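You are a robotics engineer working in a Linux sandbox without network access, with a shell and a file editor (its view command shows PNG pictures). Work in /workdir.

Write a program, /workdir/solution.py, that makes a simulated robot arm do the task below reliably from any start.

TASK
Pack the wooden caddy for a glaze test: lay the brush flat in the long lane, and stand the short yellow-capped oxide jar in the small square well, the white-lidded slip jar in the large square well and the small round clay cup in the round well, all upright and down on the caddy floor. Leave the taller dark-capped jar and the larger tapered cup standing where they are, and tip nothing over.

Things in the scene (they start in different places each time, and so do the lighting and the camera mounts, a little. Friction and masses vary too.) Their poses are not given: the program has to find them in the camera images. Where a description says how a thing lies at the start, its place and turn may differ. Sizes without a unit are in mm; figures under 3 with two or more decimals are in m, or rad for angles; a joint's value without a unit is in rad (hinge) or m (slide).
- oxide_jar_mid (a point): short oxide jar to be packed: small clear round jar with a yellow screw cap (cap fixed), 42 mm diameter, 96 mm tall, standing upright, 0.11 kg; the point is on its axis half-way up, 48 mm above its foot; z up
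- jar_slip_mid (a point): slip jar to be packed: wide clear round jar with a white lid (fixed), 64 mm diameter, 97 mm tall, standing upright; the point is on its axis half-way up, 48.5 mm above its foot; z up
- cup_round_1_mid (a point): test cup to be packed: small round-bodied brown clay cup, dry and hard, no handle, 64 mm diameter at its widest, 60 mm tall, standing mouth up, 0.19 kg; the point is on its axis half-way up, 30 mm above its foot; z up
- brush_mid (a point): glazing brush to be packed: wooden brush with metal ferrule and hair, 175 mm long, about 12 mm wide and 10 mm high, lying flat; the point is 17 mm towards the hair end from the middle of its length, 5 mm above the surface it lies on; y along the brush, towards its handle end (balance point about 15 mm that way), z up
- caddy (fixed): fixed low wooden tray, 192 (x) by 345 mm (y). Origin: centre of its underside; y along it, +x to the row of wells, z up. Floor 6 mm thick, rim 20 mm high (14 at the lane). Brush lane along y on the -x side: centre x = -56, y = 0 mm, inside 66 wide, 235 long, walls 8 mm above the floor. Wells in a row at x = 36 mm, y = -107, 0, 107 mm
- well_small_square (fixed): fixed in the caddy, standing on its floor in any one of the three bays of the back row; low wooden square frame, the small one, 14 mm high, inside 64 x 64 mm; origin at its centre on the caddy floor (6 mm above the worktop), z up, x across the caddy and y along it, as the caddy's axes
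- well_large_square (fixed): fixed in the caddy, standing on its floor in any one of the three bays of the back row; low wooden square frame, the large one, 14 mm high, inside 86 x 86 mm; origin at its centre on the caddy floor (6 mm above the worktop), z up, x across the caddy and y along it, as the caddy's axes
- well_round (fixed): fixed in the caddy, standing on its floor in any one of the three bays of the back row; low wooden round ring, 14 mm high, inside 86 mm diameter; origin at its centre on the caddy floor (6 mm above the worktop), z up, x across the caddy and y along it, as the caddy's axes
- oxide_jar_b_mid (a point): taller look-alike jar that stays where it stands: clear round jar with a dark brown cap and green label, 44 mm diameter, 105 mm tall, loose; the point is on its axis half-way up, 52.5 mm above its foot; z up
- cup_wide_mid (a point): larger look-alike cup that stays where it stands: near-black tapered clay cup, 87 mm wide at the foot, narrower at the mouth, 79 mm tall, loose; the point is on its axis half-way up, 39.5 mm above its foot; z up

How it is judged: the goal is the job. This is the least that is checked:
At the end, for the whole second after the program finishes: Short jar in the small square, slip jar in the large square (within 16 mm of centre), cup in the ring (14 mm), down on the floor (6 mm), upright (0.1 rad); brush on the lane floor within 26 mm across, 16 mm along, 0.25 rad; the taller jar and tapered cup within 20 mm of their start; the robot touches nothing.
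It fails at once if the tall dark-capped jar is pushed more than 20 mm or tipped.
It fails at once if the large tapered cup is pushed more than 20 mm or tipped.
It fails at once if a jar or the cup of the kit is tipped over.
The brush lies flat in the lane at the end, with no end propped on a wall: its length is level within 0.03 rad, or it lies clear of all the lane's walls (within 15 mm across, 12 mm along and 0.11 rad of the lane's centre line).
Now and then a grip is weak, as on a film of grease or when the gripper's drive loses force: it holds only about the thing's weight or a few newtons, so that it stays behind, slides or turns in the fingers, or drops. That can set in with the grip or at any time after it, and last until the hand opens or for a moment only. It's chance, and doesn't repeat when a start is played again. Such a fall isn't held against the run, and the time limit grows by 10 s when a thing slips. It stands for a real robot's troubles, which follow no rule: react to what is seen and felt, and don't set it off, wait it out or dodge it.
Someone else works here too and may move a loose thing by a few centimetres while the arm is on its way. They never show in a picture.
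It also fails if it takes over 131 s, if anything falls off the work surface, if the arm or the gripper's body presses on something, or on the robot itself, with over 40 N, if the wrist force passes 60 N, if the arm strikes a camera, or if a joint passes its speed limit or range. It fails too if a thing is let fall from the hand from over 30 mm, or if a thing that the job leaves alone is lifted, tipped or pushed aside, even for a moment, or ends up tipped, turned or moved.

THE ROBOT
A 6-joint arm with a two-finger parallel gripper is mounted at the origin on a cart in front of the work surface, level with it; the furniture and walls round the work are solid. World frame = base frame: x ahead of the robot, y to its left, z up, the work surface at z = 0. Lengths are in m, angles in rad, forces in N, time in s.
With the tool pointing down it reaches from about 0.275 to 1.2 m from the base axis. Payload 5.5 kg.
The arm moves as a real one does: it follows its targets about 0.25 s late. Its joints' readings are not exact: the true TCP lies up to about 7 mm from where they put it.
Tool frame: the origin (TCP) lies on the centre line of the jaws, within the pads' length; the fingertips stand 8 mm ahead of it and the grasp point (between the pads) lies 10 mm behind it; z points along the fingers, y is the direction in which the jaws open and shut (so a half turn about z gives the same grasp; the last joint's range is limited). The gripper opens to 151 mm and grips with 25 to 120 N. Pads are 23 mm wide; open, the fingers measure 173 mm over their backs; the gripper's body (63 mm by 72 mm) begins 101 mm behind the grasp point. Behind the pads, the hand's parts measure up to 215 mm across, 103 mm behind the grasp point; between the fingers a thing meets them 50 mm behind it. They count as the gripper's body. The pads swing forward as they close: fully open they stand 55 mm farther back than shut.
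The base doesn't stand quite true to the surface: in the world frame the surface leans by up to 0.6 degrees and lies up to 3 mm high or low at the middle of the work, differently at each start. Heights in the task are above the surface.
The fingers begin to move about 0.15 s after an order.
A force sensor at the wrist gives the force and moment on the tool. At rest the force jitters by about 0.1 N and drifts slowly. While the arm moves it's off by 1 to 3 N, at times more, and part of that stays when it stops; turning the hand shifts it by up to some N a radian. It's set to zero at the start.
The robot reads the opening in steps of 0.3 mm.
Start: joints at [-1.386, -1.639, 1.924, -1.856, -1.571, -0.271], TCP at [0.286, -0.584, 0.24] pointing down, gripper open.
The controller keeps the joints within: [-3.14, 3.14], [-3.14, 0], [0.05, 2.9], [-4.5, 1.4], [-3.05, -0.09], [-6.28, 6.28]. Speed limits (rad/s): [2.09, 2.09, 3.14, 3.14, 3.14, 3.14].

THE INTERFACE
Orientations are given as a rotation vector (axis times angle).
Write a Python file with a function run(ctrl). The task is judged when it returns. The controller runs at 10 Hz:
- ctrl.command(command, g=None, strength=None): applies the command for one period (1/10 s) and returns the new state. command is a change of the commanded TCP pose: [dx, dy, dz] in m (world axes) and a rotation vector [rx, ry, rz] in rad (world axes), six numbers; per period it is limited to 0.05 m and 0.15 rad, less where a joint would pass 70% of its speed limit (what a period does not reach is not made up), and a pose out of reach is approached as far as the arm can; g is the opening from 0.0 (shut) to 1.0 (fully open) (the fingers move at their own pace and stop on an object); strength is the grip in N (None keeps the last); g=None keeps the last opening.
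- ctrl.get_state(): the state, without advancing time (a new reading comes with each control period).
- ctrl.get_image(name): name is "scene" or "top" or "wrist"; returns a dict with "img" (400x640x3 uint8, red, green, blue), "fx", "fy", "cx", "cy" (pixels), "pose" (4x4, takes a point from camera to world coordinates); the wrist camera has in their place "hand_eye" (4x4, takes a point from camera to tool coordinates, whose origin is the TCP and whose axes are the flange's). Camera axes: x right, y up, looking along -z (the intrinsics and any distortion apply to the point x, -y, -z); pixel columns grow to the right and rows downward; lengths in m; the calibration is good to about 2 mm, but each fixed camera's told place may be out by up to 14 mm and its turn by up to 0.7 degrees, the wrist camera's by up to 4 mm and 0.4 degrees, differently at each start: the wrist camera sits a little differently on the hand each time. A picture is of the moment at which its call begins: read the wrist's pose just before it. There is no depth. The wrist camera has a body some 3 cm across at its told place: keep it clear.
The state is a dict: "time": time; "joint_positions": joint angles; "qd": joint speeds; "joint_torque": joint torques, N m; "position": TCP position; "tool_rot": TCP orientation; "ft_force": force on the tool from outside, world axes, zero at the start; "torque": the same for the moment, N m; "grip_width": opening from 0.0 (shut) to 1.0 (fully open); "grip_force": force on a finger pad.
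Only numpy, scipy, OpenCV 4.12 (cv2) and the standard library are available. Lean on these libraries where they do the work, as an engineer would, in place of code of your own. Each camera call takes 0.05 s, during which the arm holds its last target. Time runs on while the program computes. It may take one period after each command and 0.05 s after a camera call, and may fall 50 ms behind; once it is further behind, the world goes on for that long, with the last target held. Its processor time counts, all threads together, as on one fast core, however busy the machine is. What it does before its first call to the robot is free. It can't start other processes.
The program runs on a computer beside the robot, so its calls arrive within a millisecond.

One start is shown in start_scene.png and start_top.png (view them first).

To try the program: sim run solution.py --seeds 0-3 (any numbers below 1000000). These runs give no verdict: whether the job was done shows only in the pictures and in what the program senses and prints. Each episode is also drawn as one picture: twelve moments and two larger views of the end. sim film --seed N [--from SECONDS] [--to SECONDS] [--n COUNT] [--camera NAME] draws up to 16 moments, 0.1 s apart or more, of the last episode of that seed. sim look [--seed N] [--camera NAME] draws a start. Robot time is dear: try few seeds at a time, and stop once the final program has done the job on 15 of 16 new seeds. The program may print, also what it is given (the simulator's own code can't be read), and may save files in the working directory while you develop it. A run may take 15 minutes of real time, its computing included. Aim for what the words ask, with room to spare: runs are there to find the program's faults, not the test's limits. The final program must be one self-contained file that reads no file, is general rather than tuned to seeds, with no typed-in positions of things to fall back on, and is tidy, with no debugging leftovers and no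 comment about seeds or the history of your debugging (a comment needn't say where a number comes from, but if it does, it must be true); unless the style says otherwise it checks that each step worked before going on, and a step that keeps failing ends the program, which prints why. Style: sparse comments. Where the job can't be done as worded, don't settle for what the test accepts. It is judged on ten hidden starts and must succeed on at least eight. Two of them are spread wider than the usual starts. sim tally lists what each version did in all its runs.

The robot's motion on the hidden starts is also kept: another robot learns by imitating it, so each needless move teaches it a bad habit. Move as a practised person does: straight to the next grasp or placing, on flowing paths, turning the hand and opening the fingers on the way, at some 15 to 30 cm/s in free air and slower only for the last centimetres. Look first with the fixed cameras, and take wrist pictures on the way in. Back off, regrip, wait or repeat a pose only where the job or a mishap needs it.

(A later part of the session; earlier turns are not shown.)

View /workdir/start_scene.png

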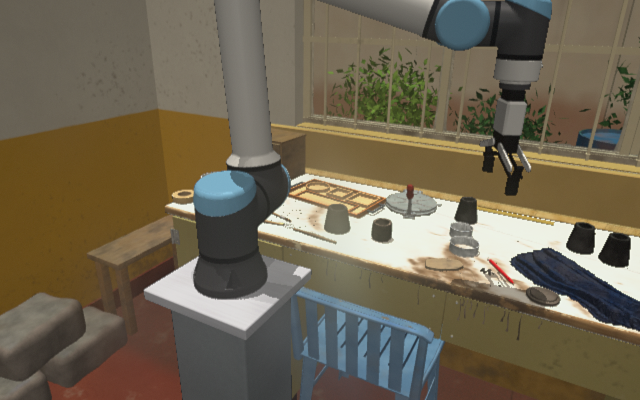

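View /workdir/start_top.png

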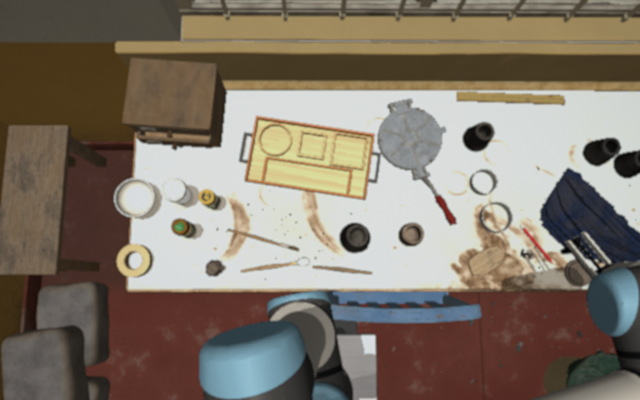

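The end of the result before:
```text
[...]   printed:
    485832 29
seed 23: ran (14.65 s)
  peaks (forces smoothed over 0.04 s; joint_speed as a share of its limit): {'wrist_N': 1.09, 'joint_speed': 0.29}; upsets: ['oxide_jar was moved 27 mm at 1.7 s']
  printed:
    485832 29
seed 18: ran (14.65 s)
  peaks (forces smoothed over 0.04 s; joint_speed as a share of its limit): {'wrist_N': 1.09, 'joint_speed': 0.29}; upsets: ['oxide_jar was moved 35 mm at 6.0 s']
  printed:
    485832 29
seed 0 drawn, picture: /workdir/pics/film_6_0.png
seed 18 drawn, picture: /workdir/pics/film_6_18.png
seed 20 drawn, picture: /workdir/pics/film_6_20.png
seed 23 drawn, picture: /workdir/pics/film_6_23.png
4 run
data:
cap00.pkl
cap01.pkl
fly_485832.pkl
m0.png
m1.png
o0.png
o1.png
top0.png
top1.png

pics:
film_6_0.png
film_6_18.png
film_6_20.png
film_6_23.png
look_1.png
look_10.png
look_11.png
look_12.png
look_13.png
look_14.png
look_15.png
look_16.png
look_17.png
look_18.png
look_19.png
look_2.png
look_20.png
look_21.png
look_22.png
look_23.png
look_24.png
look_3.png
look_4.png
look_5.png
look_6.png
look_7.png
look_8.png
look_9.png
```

```bash
cd /workdir; python3 -c "
import pickle,cv2,numpy as np
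np.set_printoptions(precision=4,suppress=True,linewidth=200)
d=pickle.load(open('data/fly_485832.pkl','rb'))
w=d['w']
ids=[2,3,5,7,9,11,13,15,17,19,21,23]
ims=[w[i][1]['img'][...,::-1] for i in ids]
cv2.imwrite('data/w.png',np.vstack([np.hstack(ims[i*3:i*3+3]) for i in range(4)]))
print(w[0][1]['hand_eye'])
for c,g,s in d['log'][:60]: print(round(s['time'],2),c,s['position'],g,round(s['grip_width'],3),s['ft_force'])
for s,im in w: print(round(s['time'],2),s['position'],s['grip_width'])
"
```

View /workdir/data/w.png

View /workdir/pics/film_6_0.png

```text
[[-0.001   0.9375  0.348   0.0951]
 [ 1.      0.0006  0.0012  0.0148]
 [ 0.0009  0.348  -0.9375 -0.2155]
 [ 0.      0.      0.      1.    ]]
0.2 [ 0.2871 -0.5811  0.2397 -1.118 ] [ 0.2862 -0.5836  0.24  ] 0.65 0.999 [-0.0952 -0.1701  0.024 ]
0.3 [ 0.2898 -0.5739  0.2387 -1.1266] [ 0.2865 -0.5826  0.2399] 0.65 0.971 [-0.5036 -0.8975  0.1531]
0.4 [ 0.2941 -0.5624  0.2373 -1.1402] [ 0.2877 -0.5794  0.2394] 0.65 0.89 [-0.315  -1.1652  0.2281]
0.5 [ 0.2998 -0.5472  0.2353 -1.1583] [ 0.2902 -0.573   0.2386] 0.65 0.786 [-1.0125 -1.3649  1.2528]
0.65 [ 0.3067 -0.5288  0.2329 -1.1802] [ 0.2957 -0.5586  0.2368] 0.65 0.651 [-0.6286 -1.0083  0.5412]
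0.75 [ 0.3146 -0.5076  0.2301 -1.2054] [ 0.3002 -0.5468  0.2353] 0.65 0.649 [-0.0621 -0.5048 -1.0764]
0.85 [ 0.3234 -0.4842  0.2271 -1.2332] [ 0.3062 -0.5312  0.2333] 0.65 0.649 [-0.3746  0.2027 -0.0388]
0.95 [ 0.3329 -0.4591  0.2238 -1.263 ] [ 0.3136 -0.5122  0.231 ] 0.65 0.649 [-1.2487 -1.5805  0.7939]
1.1 [ 0.3428 -0.4327  0.2203 -1.2944] [ 0.3251 -0.4818  0.227 ] 0.65 0.649 [-0.4562 -0.0946  0.1945]
1.2 [ 0.3529 -0.4055  0.2168 -1.3266] [ 0.3328 -0.4617  0.2245] 0.65 0.649 [ 1.0844 -1.6255  0.1613]
1.3 [ 0.3632 -0.3781  0.2132 -1.3592] [ 0.3416 -0.4389  0.2215] 0.65 0.649 [ 0.6049 -1.1305  2.6113]
1.4 [ 0.3734 -0.351   0.2097 -1.3914] [ 0.3512 -0.4139  0.2183] 0.65 0.649 [-0.462  -0.6307 -0.1377]
1.55 [ 0.3833 -0.3246  0.2062 -1.4227] [ 0.3648 -0.3776  0.2134] 0.65 0.649 [ 0.6072 -0.4327  0.1218]
1.65 [ 0.3927 -0.2995  0.203  -1.4526] [ 0.373  -0.3557  0.2106] 0.65 0.649 [0.0802 0.7308 0.0907]
1.75 [ 0.4015 -0.2761  0.1999 -1.4804] [ 0.3818 -0.3325  0.2075] 0.65 0.649 [-1.5901 -0.5062  2.1098]
1.85 [ 0.4094 -0.2549  0.1972 -1.5056] [ 0.3906 -0.309   0.2044] 0.65 0.649 [-0.5356 -0.3336  1.5314]
2.0 [ 0.4163 -0.2365  0.1948 -1.5275] [ 0.4022 -0.2776  0.2002] 0.65 0.649 [ 0.8888 -0.5862  0.3826]
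2.1 [ 0.422  -0.2213  0.1928 -1.5455] [ 0.4084 -0.2603  0.1979] 0.65 0.649 [-1.6739 -1.0933  0.3056]
2.2 [ 0.4263 -0.2098  0.1913 -1.5592] [ 0.4144 -0.2439  0.1957] 0.65 0.649 [-0.0856 -0.5005 -0.5268]
2.3 [ 0.4291 -0.2025  0.1903 -1.5678] [ 0.4197 -0.2293  0.1938] 0.65 0.649 [0.565  0.276  1.6147]
2.45 [ 0.43   -0.2     0.19   -1.5708] [ 0.4254 -0.2133  0.1917] 0.65 0.649 [0.1932 1.1413 0.4667]
2.55 [ 0.43   -0.2     0.19   -1.5708] [ 0.4275 -0.2071  0.1909] 0.65 0.649 [-0.0074  1.0372  0.4467]
2.65 [ 0.43   -0.2     0.19   -1.5708] [ 0.4288 -0.2035  0.1904] 0.65 0.649 [0.0452 0.0822 0.0484]
2.75 [ 0.43   -0.2     0.19   -1.5708] [ 0.4294 -0.2017  0.1902] 0.65 0.649 [0.4556 0.3124 0.2489]
2.9 [ 0.43   -0.2     0.19   -1.5708] [ 0.4298 -0.2005  0.1901] 0.65 0.649 [ 0.3525 -0.0655  0.4586]
3.0 [ 0.43   -0.2     0.19   -1.5708] [ 0.4299 -0.2002  0.19  ] 0.65 0.649 [ 0.2473 -0.5152  0.1669]
3.15 [ 0.4299 -0.1962  0.1896 -1.5708] [ 0.43   -0.1999  0.19  ] 0.3 0.649 [ 0.3395 -0.8047  0.3093]
3.25 [ 0.4295 -0.1854  0.1885 -1.5708] [ 0.4299 -0.1985  0.1898] 0.3 0.609 [ 0.6758 -1.334   0.3835]
3.35 [ 0.429  -0.1688  0.1869 -1.5708] [ 0.4298 -0.1936  0.1894] 0.3 0.501 [ 0.0544 -1.1429 -0.1978]
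3.45 [ 0.4282 -0.1474  0.1847 -1.5708] [ 0.4296 -0.1841  0.1884] 0.3 0.396 [ 0.2155 -0.9975  0.2668]
3.6 [ 0.4274 -0.1222  0.1822 -1.5708] [ 0.4292 -0.1635  0.1864] 0.3 0.3 [-0.3395 -0.7931  0.3516]
3.7 [ 0.4265 -0.0944  0.1794 -1.5708] [ 0.4289 -0.147   0.1848] 0.3 0.3 [-0.4345 -1.0787 -0.8808]
3.8 [ 0.4255 -0.065   0.1765 -1.5708] [ 0.4286 -0.1258  0.1827] 0.3 0.3 [-0.8798 -1.8311 -0.7612]
3.9 [ 0.4245 -0.035   0.1735 -1.5708] [ 0.4281 -0.1009  0.1803] 0.3 0.3 [-0.7768 -0.379   0.3911]
4.05 [ 0.4235 -0.0056  0.1706 -1.5708] [ 0.427  -0.0629  0.1764] 0.3 0.3 [-0.8473  1.2483  0.0417]
4.15 [ 0.4226  0.0222  0.1678 -1.5708] [ 0.4263 -0.0391  0.174 ] 0.3 0.3 [ 0.6314  1.2572 -0.6129]
4.25 [ 0.4218  0.0474  0.1653 -1.5708] [ 0.4256 -0.0138  0.1715] 0.3 0.3 [ 0.6435 -1.0476 -1.2477]
4.35 [ 0.421   0.0688  0.1631 -1.5708] [0.4248 0.0117 0.1689] 0.3 0.3 [-0.0472 -1.1472  0.0806]
4.5 [ 0.4205  0.0854  0.1615 -1.5708] [0.4232 0.045  0.1655] 0.3 0.3 [0.5696 0.901  1.4428]
4.6 [ 0.4201  0.0962  0.1604 -1.5708] [0.4223 0.0623 0.1638] 0.3 0.3 [0.3912 1.2167 0.9677]
4.7 [ 0.42    0.1     0.16   -1.5708] [0.4216 0.0768 0.1623] 0.3 0.3 [0.3532 0.498  0.2207]
4.8 [ 0.42    0.1     0.16   -1.5708] [0.4209 0.0874 0.1613] 0.3 0.3 [ 0.0486 -0.1432 -0.4519]
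4.95 [ 0.42    0.1     0.16   -1.5708] [0.4203 0.0956 0.1604] 0.3 0.3 [ 0.2139 -0.214  -0.1067]
5.05 [ 0.42    0.1     0.16   -1.5708] [0.4202 0.0979 0.1602] 0.3 0.3 [-0.3351 -0.3161 -0.3708]
5.15 [ 0.42    0.1     0.16   -1.5708] [0.4201 0.099  0.1601] 0.3 0.3 [-0.2942 -0.635  -0.0894]
5.25 [ 0.42    0.1     0.16   -1.5708] [0.42   0.0996 0.16  ] 0.3 0.3 [ 0.0725 -0.7418 -0.0984]
5.45 [ 0.4203  0.1041  0.16   -1.5708] [0.42   0.1001 0.16  ] 0.65 0.3 [-0.1559 -1.0508 -0.2188]
5.55 [ 0.4211  0.1155  0.16   -1.5708] [0.4201 0.1017 0.1599] 0.65 0.342 [ 0.3016 -1.8029  0.0317]
5.65 [ 0.4224  0.1331  0.16   -1.5708] [0.4206 0.1068 0.16  ] 0.65 0.448 [ 0.4151 -1.1484 -0.4637]
5.75 [ 0.424   0.1555  0.16   -1.5708] [0.4215 0.1167 0.16  ] 0.65 0.553 [ 0.2214 -1.3581 -0.4882]
5.9 [ 0.4258  0.1816  0.16   -1.5708] [0.4233 0.1381 0.1601] 0.65 0.649 [-0.7209  0.1439 -0.6276]
6.0 [ 0.4279  0.2102  0.16   -1.5708] [0.4247 0.1552 0.1601] 0.65 0.649 [-0.1602 -0.4892  0.3377]
6.1 [ 0.43    0.24    0.16   -1.5708] [0.4267 0.1768 0.1603] 0.65 0.649 [-1.4533  0.4837 -0.4544]
6.2 [ 0.4321  0.2698  0.16   -1.5708] [0.4289 0.202  0.1604] 0.65 0.649 [ 0.1699 -0.1604 -1.6552]
6.35 [ 0.4342  0.2984  0.16   -1.5708] [0.4317 0.2403 0.1605] 0.65 0.649 [-1.5645 -0.0237 -0.4348]
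6.45 [ 0.436   0.3245  0.16   -1.5708] [0.4333 0.264  0.1605] 0.65 0.649 [-0.9436  0.1745  1.3354]
6.55 [ 0.4376  0.3469  0.16   -1.5708] [0.4351 0.2886 0.1606] 0.65 0.649 [-0.163  -1.1608  0.2405]
6.65 [ 0.4389  0.3645  0.16   -1.5708] [0.4368 0.3127 0.1606] 0.65 0.649 [ 0.6575 -1.0085  0.467 ]
6.8 [ 0.4397  0.3759  0.16   -1.5708] [0.4385 0.3428 0.1605] 0.65 0.649 [-0.104   2.3494  0.3371]
6.9 [ 0.44    0.38    0.16   -1.5708] [0.4391 0.3571 0.1603] 0.65 0.649 [ 0.1079  0.0465 -1.2593]
0.5 [ 0.2902 -0.573   0.2386] 0.7863063660477454
0.95 [ 0.3136 -0.5122  0.231 ] 0.649396551724138
1.4 [ 0.3512 -0.4139  0.2183] 0.649396551724138
1.85 [ 0.3906 -0.309   0.2044] 0.649396551724138
2.3 [ 0.4197 -0.2293  0.1938] 0.649396551724138
2.75 [ 0.4294 -0.2017  0.1902] 0.649396551724138
3.0 [ 0.4299 -0.2002  0.19  ] 0.649396551724138
3.45 [ 0.4296 -0.1841  0.1884] 0.3959283819628648
3.9 [ 0.4281 -0.1009  0.1803] 0.29972148541114063
4.35 [0.4248 0.0117 0.1689] 0.29972148541114063
4.8 [0.4209 0.0874 0.1613] 0.29972148541114063
5.25 [0.42   0.0996 0.16  ] 0.29972148541114063
5.3 [0.42   0.0997 0.16  ] 0.29972148541114063
5.75 [0.4215 0.1167 0.16  ] 0.5531896551724138
6.2 [0.4289 0.202  0.1604] 0.649396551724138
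6.65 [0.4368 0.3127 0.1606] 0.649396551724138
7.1 [0.4398 0.3737 0.1601] 0.649396551724138
7.45 [0.44   0.3796 0.16  ] 0.649396551724138
7.9 [0.4468 0.3688 0.16  ] 0.3959283819628648
8.35 [0.4845 0.3075 0.16  ] 0.0
8.8 [0.5411 0.2142 0.16  ] -0.0
9.25 [0.5929 0.1269 0.1601] -0.0
9.7 [0.6176 0.0843 0.16  ] -0.0
10.05 [0.6198 0.0803 0.16  ] -0.0
10.7 [0.62 0.08 0.16] 0.19981432360742707
11.35 [0.62 0.08 0.16] 0.39962864721485414
12.0 [0.62 0.08 0.16] 0.5994429708222813
12.65 [0.62 0.08 0.16] 0.7992572944297083
13.3 [0.62 0.08 0.16] 0.9990716180371354
```

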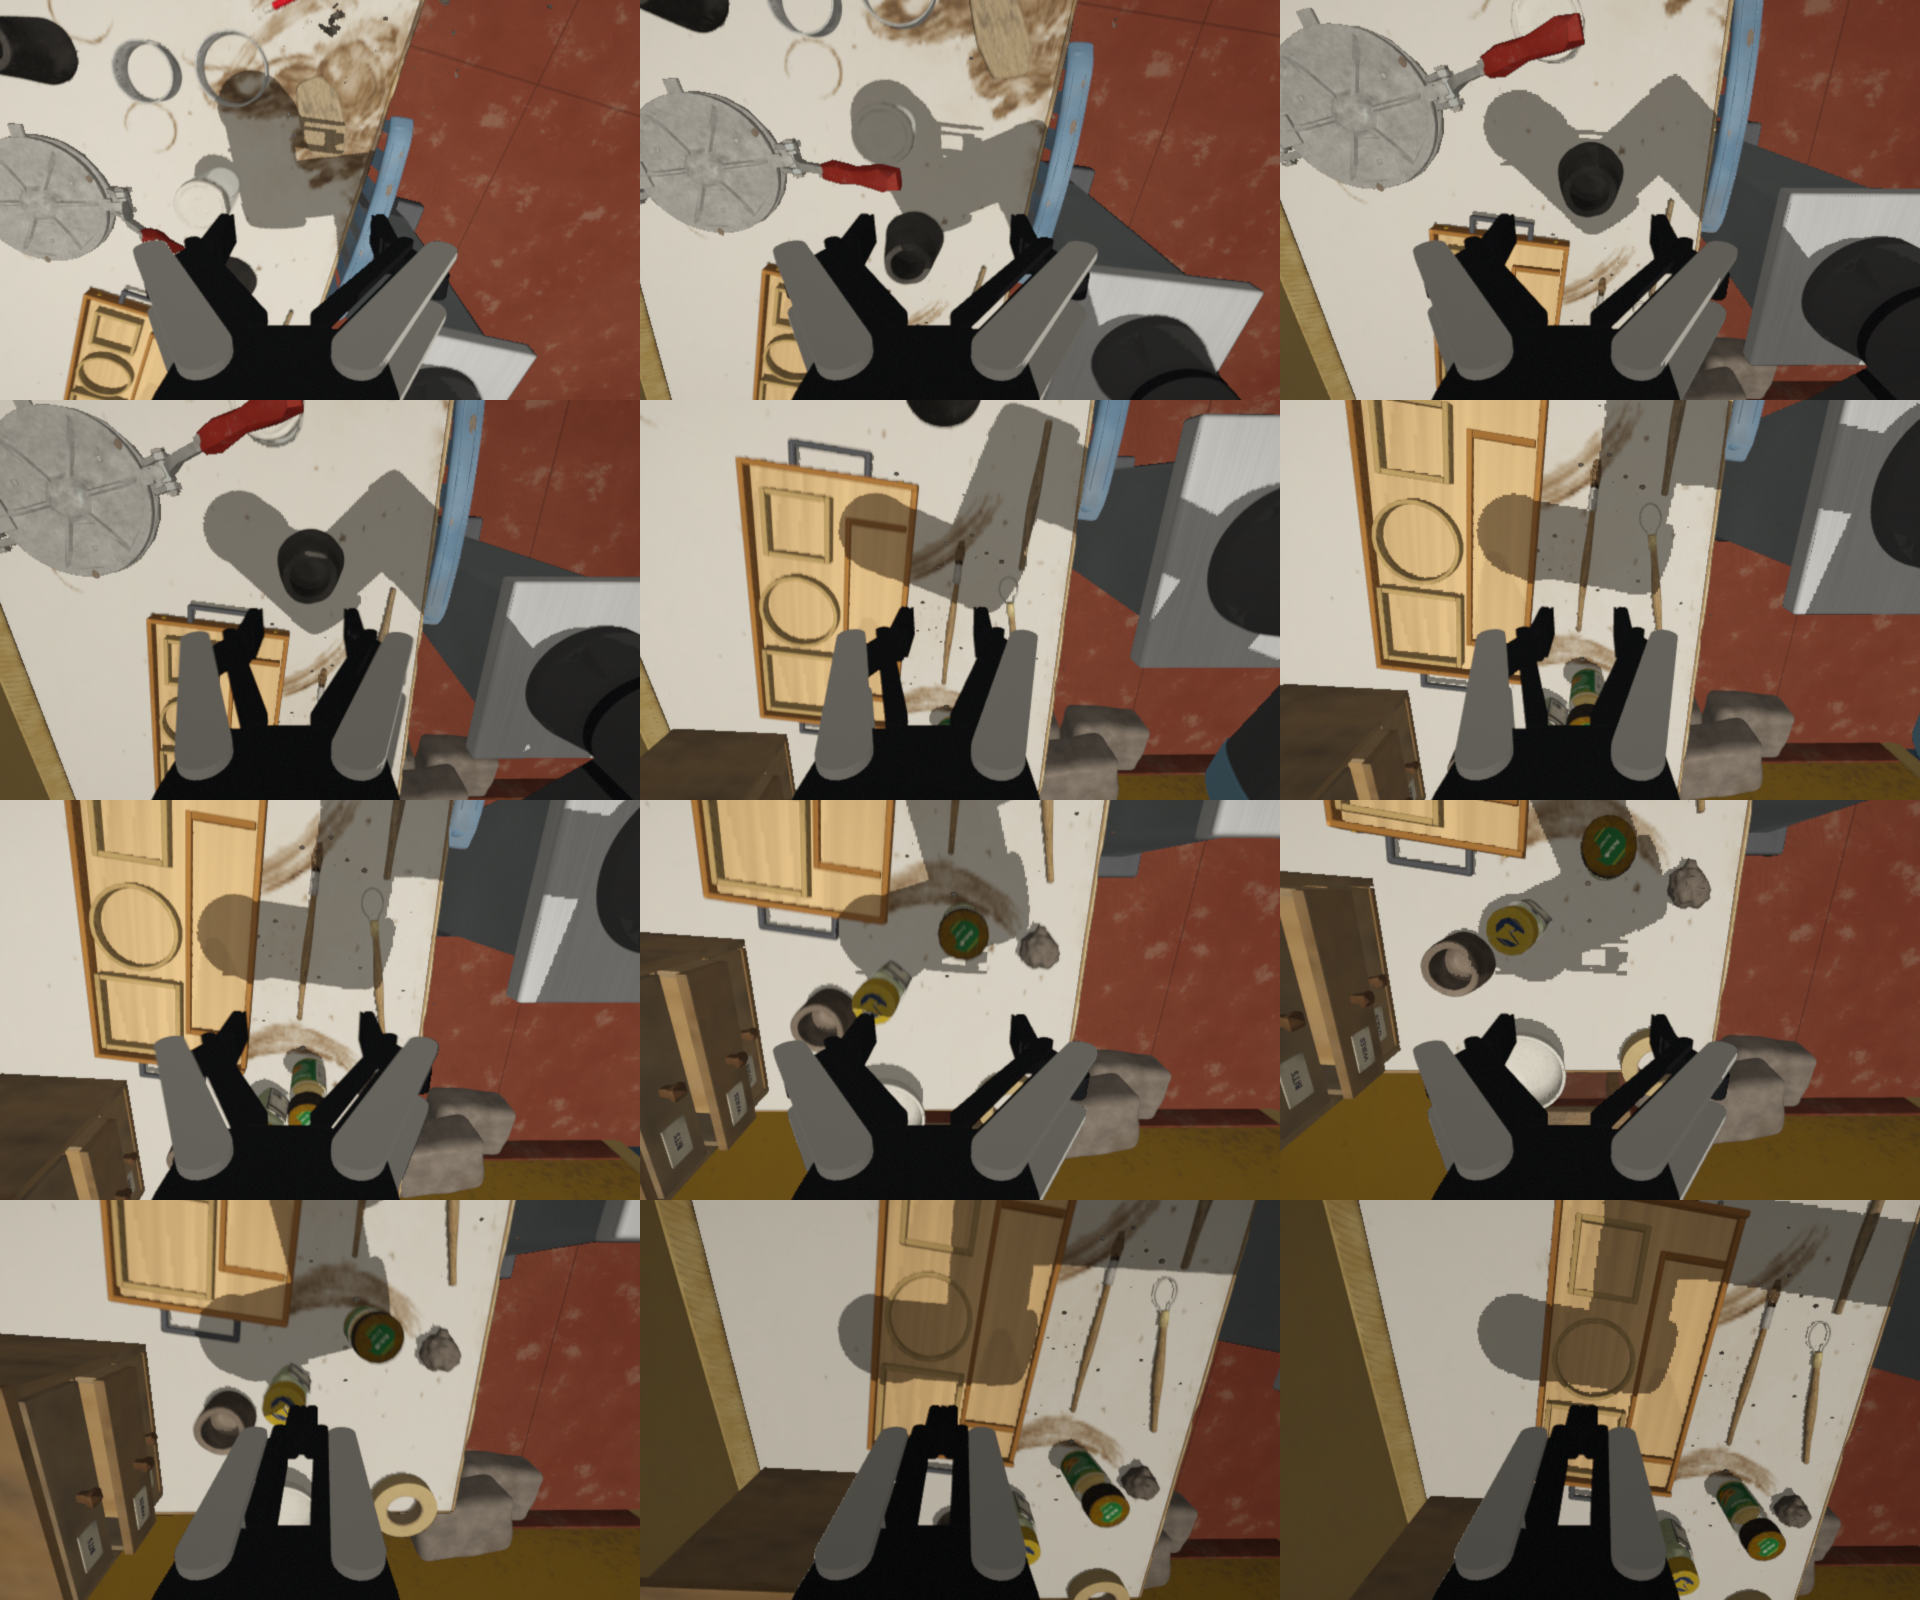

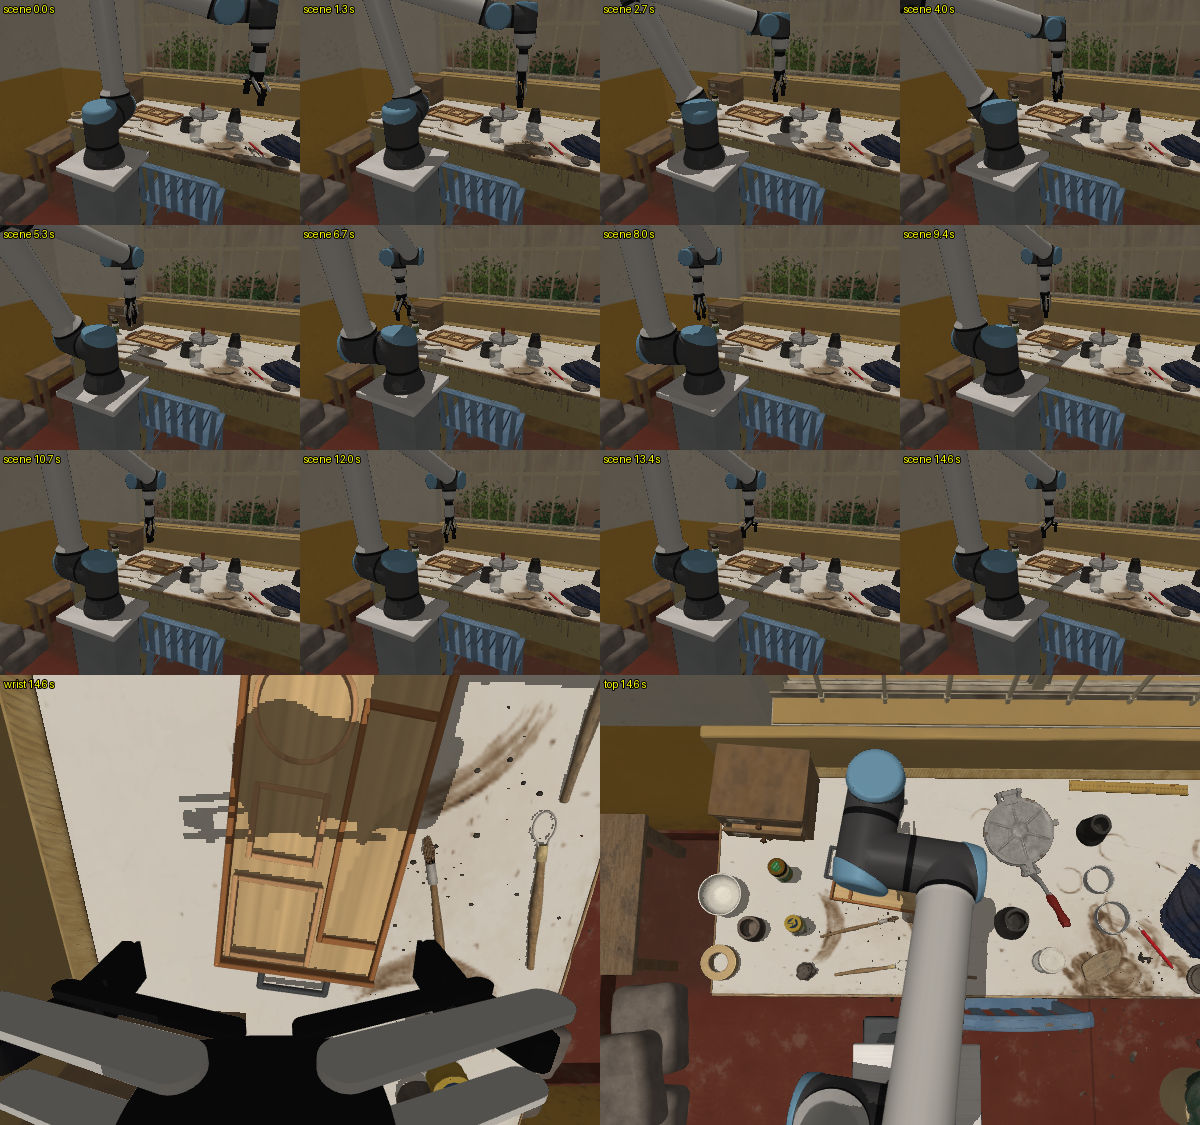

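```bash
cd /workdir; cat > dev/geo.py <<'E'
import pickle,cv2,numpy as np
from scipy.spatial.transform import Rotation as R
np.set_printoptions(precision=4,suppress=True,linewidth=200)
class Cam:
    def __init__(s,im,st=None):
        s.img=im['img'];s.f=im['fx'];s.c=np.array([im['cx'],im['cy']])
        if st is None: T=im['pose']
        else:
            T=np.eye(4);T[:3,:3]=R.from_rotvec(st['tool_rot']).as_matrix();T[:3,3]=st['position'];T=T@im['hand_eye']
        s.R=T[:3,:3]*[1,-1,-1];s.p=T[:3,3]
    def proj(s,P):
        q=(np.asarray(P)-s.p)@s.R;return q[...,:2]/q[...,2:]*s.f+s.c
    def ray(s,uv): return s.R@np.r_[(np.array(uv)-s.c)/s.f,1]
    def at(s,uv,z):
        r=s.ray(uv);return s.p+r*(z-s.p[2])/r[2]
    def rect(s,z,x0,x1,y0,y1,res):
        X,Y=np.meshgrid(np.arange(x1,x0,-res),np.arange(y1,y0,-res),indexing='ij')
        uv=s.proj(np.dstack([X,Y,X*0+z])).astype('f4');return cv2.remap(s.img,uv,None,cv2.INTER_CUBIC)
def tri(obs):
    A=np.zeros((3,3));b=np.zeros(3)
    for c,uv in obs:
        r=c.ray(uv);r/=np.linalg.norm(r);M=np.eye(3)-np.outer(r,r);A+=M;b+=M@c.p
    P=np.linalg.solve(A,b);return P,[c.proj(P)-uv for c,uv in obs]
E
cat > dev/t1.py <<'E'
from geo import *
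d=pickle.load(open('../data/fly_485832.pkl','rb'))
C=[Cam(im,s) for s,im in d['w']];top=Cam(d['top']);sc=Cam(d['scene'])
print(tri([(C[3],(260,178)),(C[5],(303,28))]))
print(tri([(C[3],(183,172)),(C[5],(204,67))]))
print(tri([(C[3],(150,157)),(C[5],(168,92))]))
print('yellow',tri([(C[15],(236,199)),(C[17],(233,129))]))
print('green',tri([(C[15],(323,134)),(C[17],(328,46))]))
print('cup',tri([(C[15],(178,225)),(C[17],(172,169))]))
print('box',tri([(C[15],(104,139)),(C[17],(92,79))]))
print(top.p,sc.p)
cv2.imwrite('../data/a.png',np.vstack([cv2.resize(d['scene']['img'][120:300,160:560,::-1],None,fx=4,fy=4,interpolation=cv2.INTER_CUBIC),
 np.hstack([cv2.resize(C[17].img[0:200,130:330,::-1],None,fx=4,fy=4,interpolation=cv2.INTER_CUBIC),cv2.resize(C[21].img[200:400,340:540,::-1],None,fx=4,fy=4,interpolation=cv2.INTER_CUBIC)])]))
cv2.imwrite('../data/b.png',np.vstack([np.hstack([cv2.resize(C[i].img[150:,:,::-1],None,fx=1.5,fy=1.5) for i in r]) for r in ((23,24),(25,26),(27,28))]))
E
cd dev; python3 t1.py
```

View /workdir/data/a.png

View /workdir/data/b.png

```text
(array([ 0.4254, -0.3316,  0.1857]), [array([0.5466, 0.1813]), array([-0.6904, -0.1996])])
(array([ 0.5087, -0.3115,  0.1328]), [array([-0.1781, -0.0336]), array([0.208 , 0.0426])])
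(array([ 0.5943, -0.2908,  0.024 ]), [array([1.7167, 0.3367]), array([-1.8895, -0.3527])])
yellow (array([0.5024, 0.3201, 0.0963]), [array([ 0.3272, -0.0127]), array([-0.3566, -0.0066])])
green (array([0.4184, 0.2554, 0.1133]), [array([0.232 , 0.0131]), array([-0.2555, -0.0143])])
cup (array([0.5851, 0.3683, 0.0524]), [array([ 0.5727, -0.0682]), array([-0.6185,  0.03  ])])
box (array([0.6797, 0.2765, 0.0062]), [array([ 0.0633, -0.0029]), array([-0.0689, -0.0028])])
[0.2734 0.0198 1.3734] [-0.7688 -0.6606  0.6166]
```

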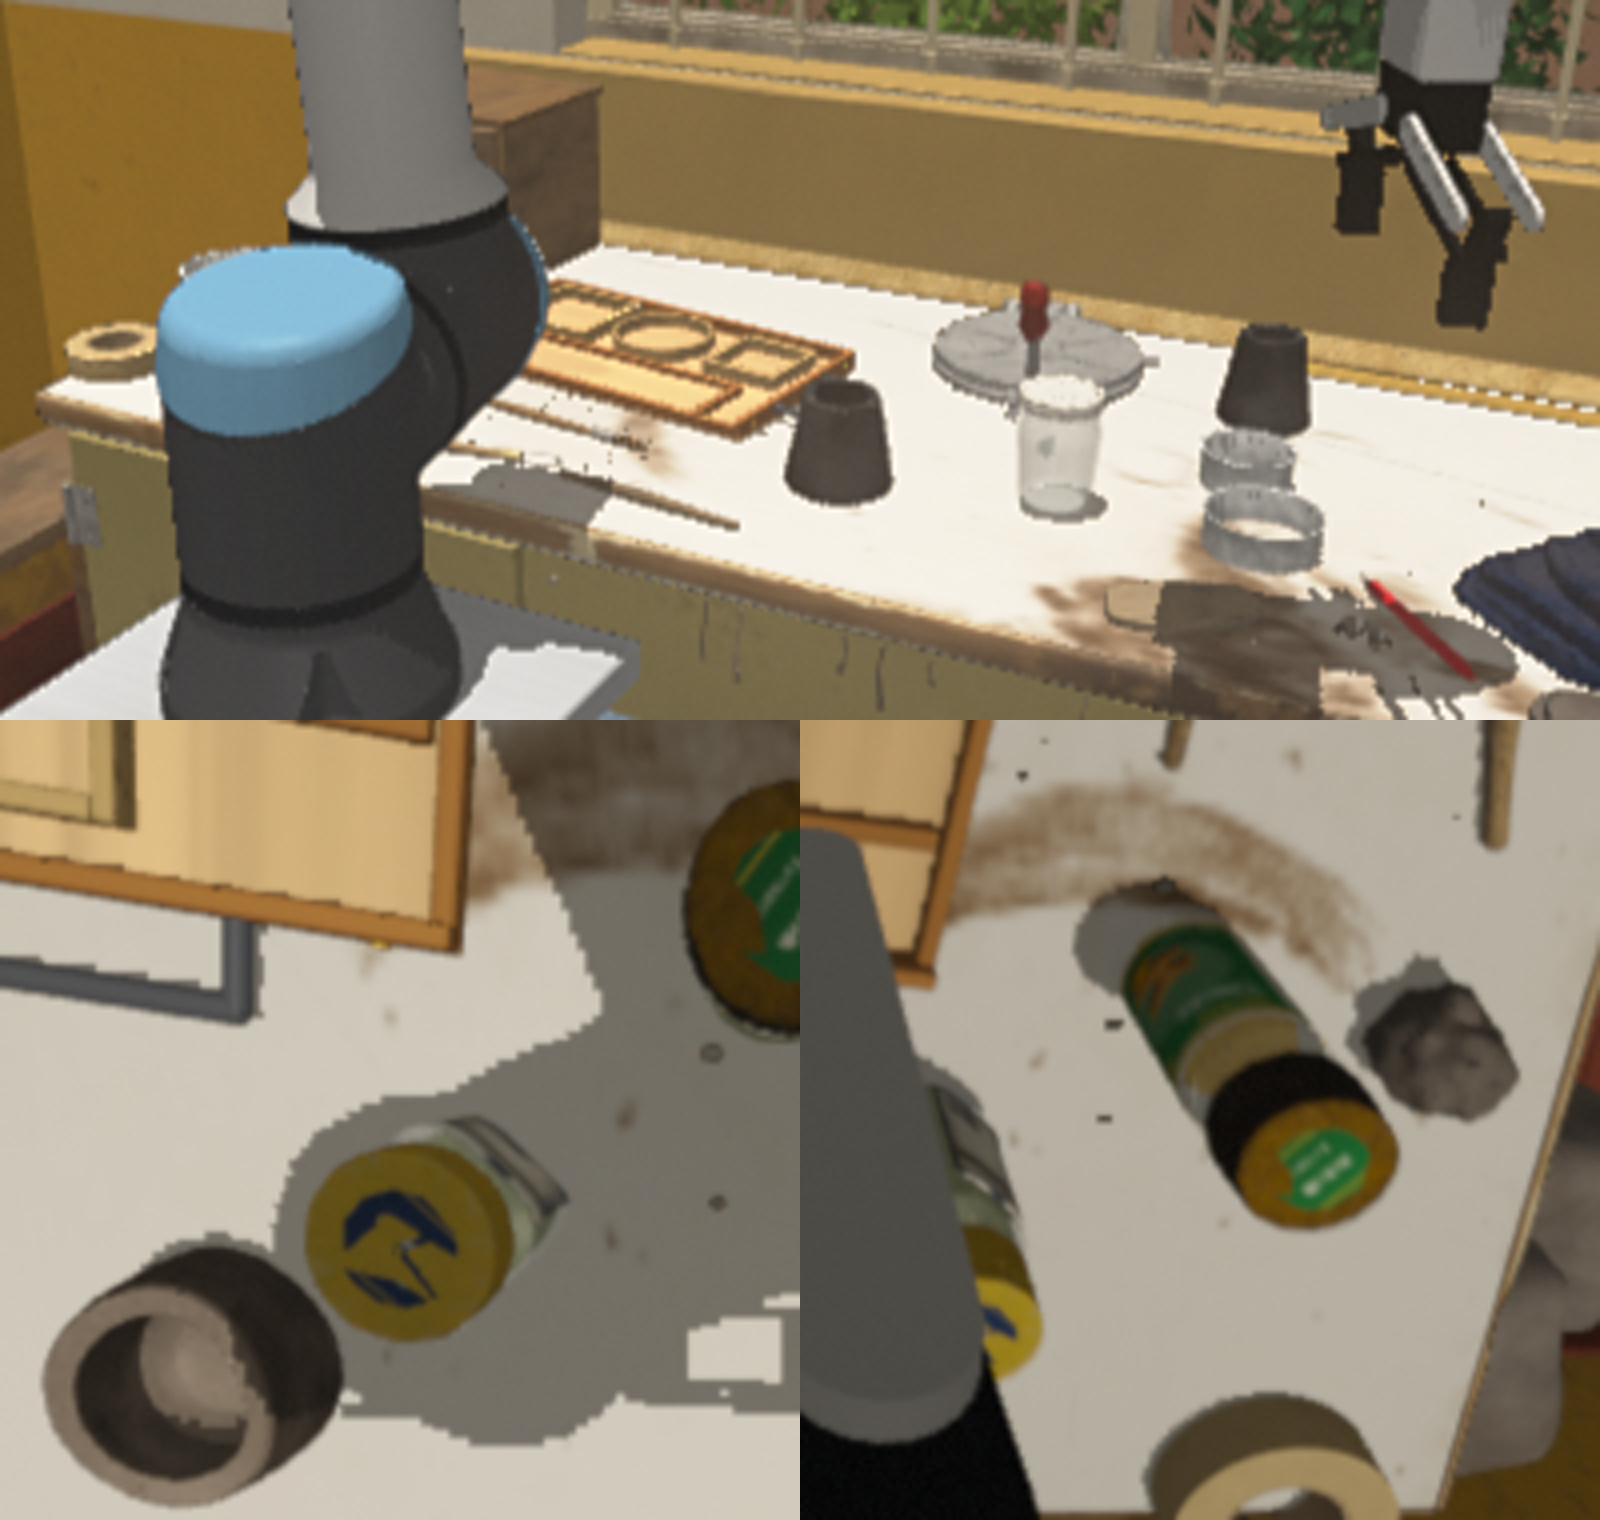

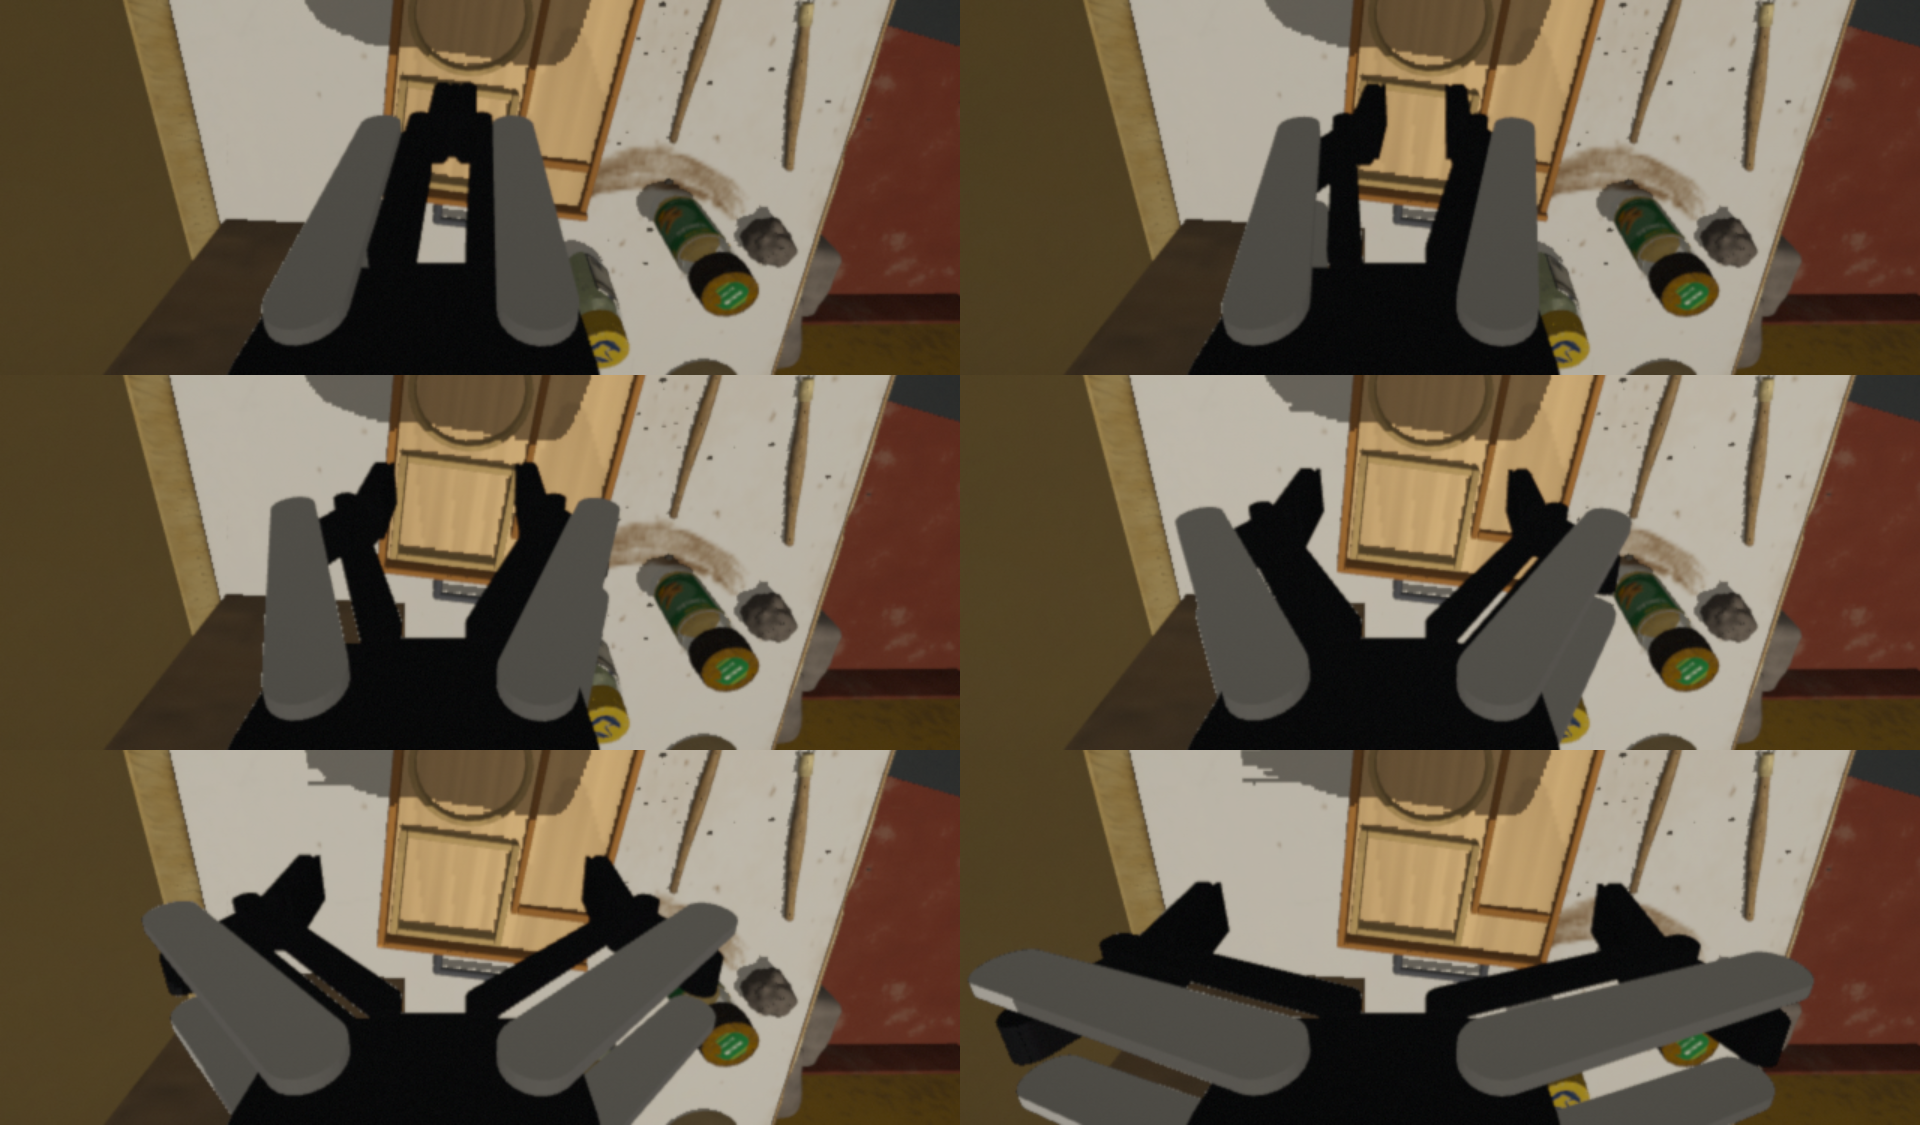

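```bash
cd /workdir/dev; cat > t2.py <<'E'
from geo import *
d=pickle.load(open('../data/fly_485832.pkl','rb'))
C=[Cam(im,s) for s,im in d['w']];top=Cam(d['top']);sc=Cam(d['scene'])
def red(c,box):
    im=c.img.astype(float);m=(im[...,0]>2.2*im[...,1])&(im[...,0]>70)
    m[:box[1]]=0;m[box[3]:]=0;m[:,:box[0]]=0;m[:,box[2]:]=0
    v,u=np.nonzero(m);print(u.min(),u.max(),v.min(),v.max());return np.array([u.mean(),v.mean()])
print(tri([(top,red(top,(400,150,480,240))),(sc,red(sc,(400,170,440,215)))]))
print(tri([(top,red(top,(400,150,480,240))),(C[3],red(C[3],(150,140,300,200)))]))
def grid(im,res,x1,y1):
    im=im.copy()
    for k in range(0,2000):
        y=np.floor(y1*20)/20-k*.05;u=int((y1-y)/res);cv2.line(im,(u,0),(u,12),(255,0,0));cv2.putText(im,'%.2f'%y,(u,24),0,.4,(255,0,0))
        x=np.floor(x1*20)/20-k*.05;u=int((x1-x)/res);cv2.line(im,(0,u),(12,u),(255,0,0));cv2.putText(im,'%.2f'%x,(14,u),0,.4,(255,0,0))
    return im[...,::-1]
cv2.imwrite('../data/a.png',grid(top.rect(0,.2,.95,-.6,.7,.0008),.0008,.95,.7))
cv2.imwrite('../data/b.png',np.vstack([grid(C[i].rect(z,.36,.76,-.15,.33,.0004),.0004,.76,.33) for i,z in((11,0.02),)]))
print(tri([(top,(223,68)),(sc,(160+600/4,120+90/4))]))
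# finger tips
im=d['w'][0][1];T=im['hand_eye'];c=Cam({**im,'pose':T})
for w,l,r in ((0,(432,83),(477,83)),(.2,(1385-960,86),(1446-960,86)),(.4,(394,463-375),(517,463-375)),(.6,(1320-960,469-375),(1508-960,469-375)),(.8,(320,856-750),(586,856-750)),(1,(1221-960,883-750),(1598-960,883-750))):
    o=[]
    for uv in (l,r):
        uv=np.array(uv)/1.5+[0,150];ry=c.ray(uv);o.append(c.p+ry*(0.0115-c.p[0])/ry[0])
    print(w*151,o)
E
python3 t2.py
```

View /workdir/data/a.png

View /workdir/data/b.png

```text
445 462 196 221
416 420 191 194
(array([ 0.4736, -0.3183,  0.1658]), [array([ 5.0598, -2.1024]), array([-4.4103,  1.1164])])
445 462 196 221
181 260 161 190
(array([ 0.4717, -0.3138,  0.1328]), [array([-0.1565,  0.7719]), array([-2.1273, -0.5272])])
(array([0.8564, 0.2665, 0.1814]), [array([ 5.2512, -3.0763]), array([-3.7416,  0.2641])])
0 [array([ 0.0115, -0.0085, -0.0014]), array([ 0.0115,  0.014 , -0.0014])]
30.200000000000003 [array([ 0.0115, -0.0115, -0.0054]), array([ 0.0115,  0.0185, -0.0055])]
60.400000000000006 [array([ 0.0115, -0.0263, -0.008 ]), array([ 0.0115,  0.0335, -0.0081])]
90.6 [array([ 0.0115, -0.041 , -0.0156]), array([ 0.0115,  0.0475, -0.0157])]
120.80000000000001 [array([ 0.0115, -0.0554, -0.0293]), array([ 0.0115,  0.0623, -0.0295])]
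151 [array([ 0.0115, -0.0702, -0.055 ]), array([ 0.0115,  0.077 , -0.0551])]
```

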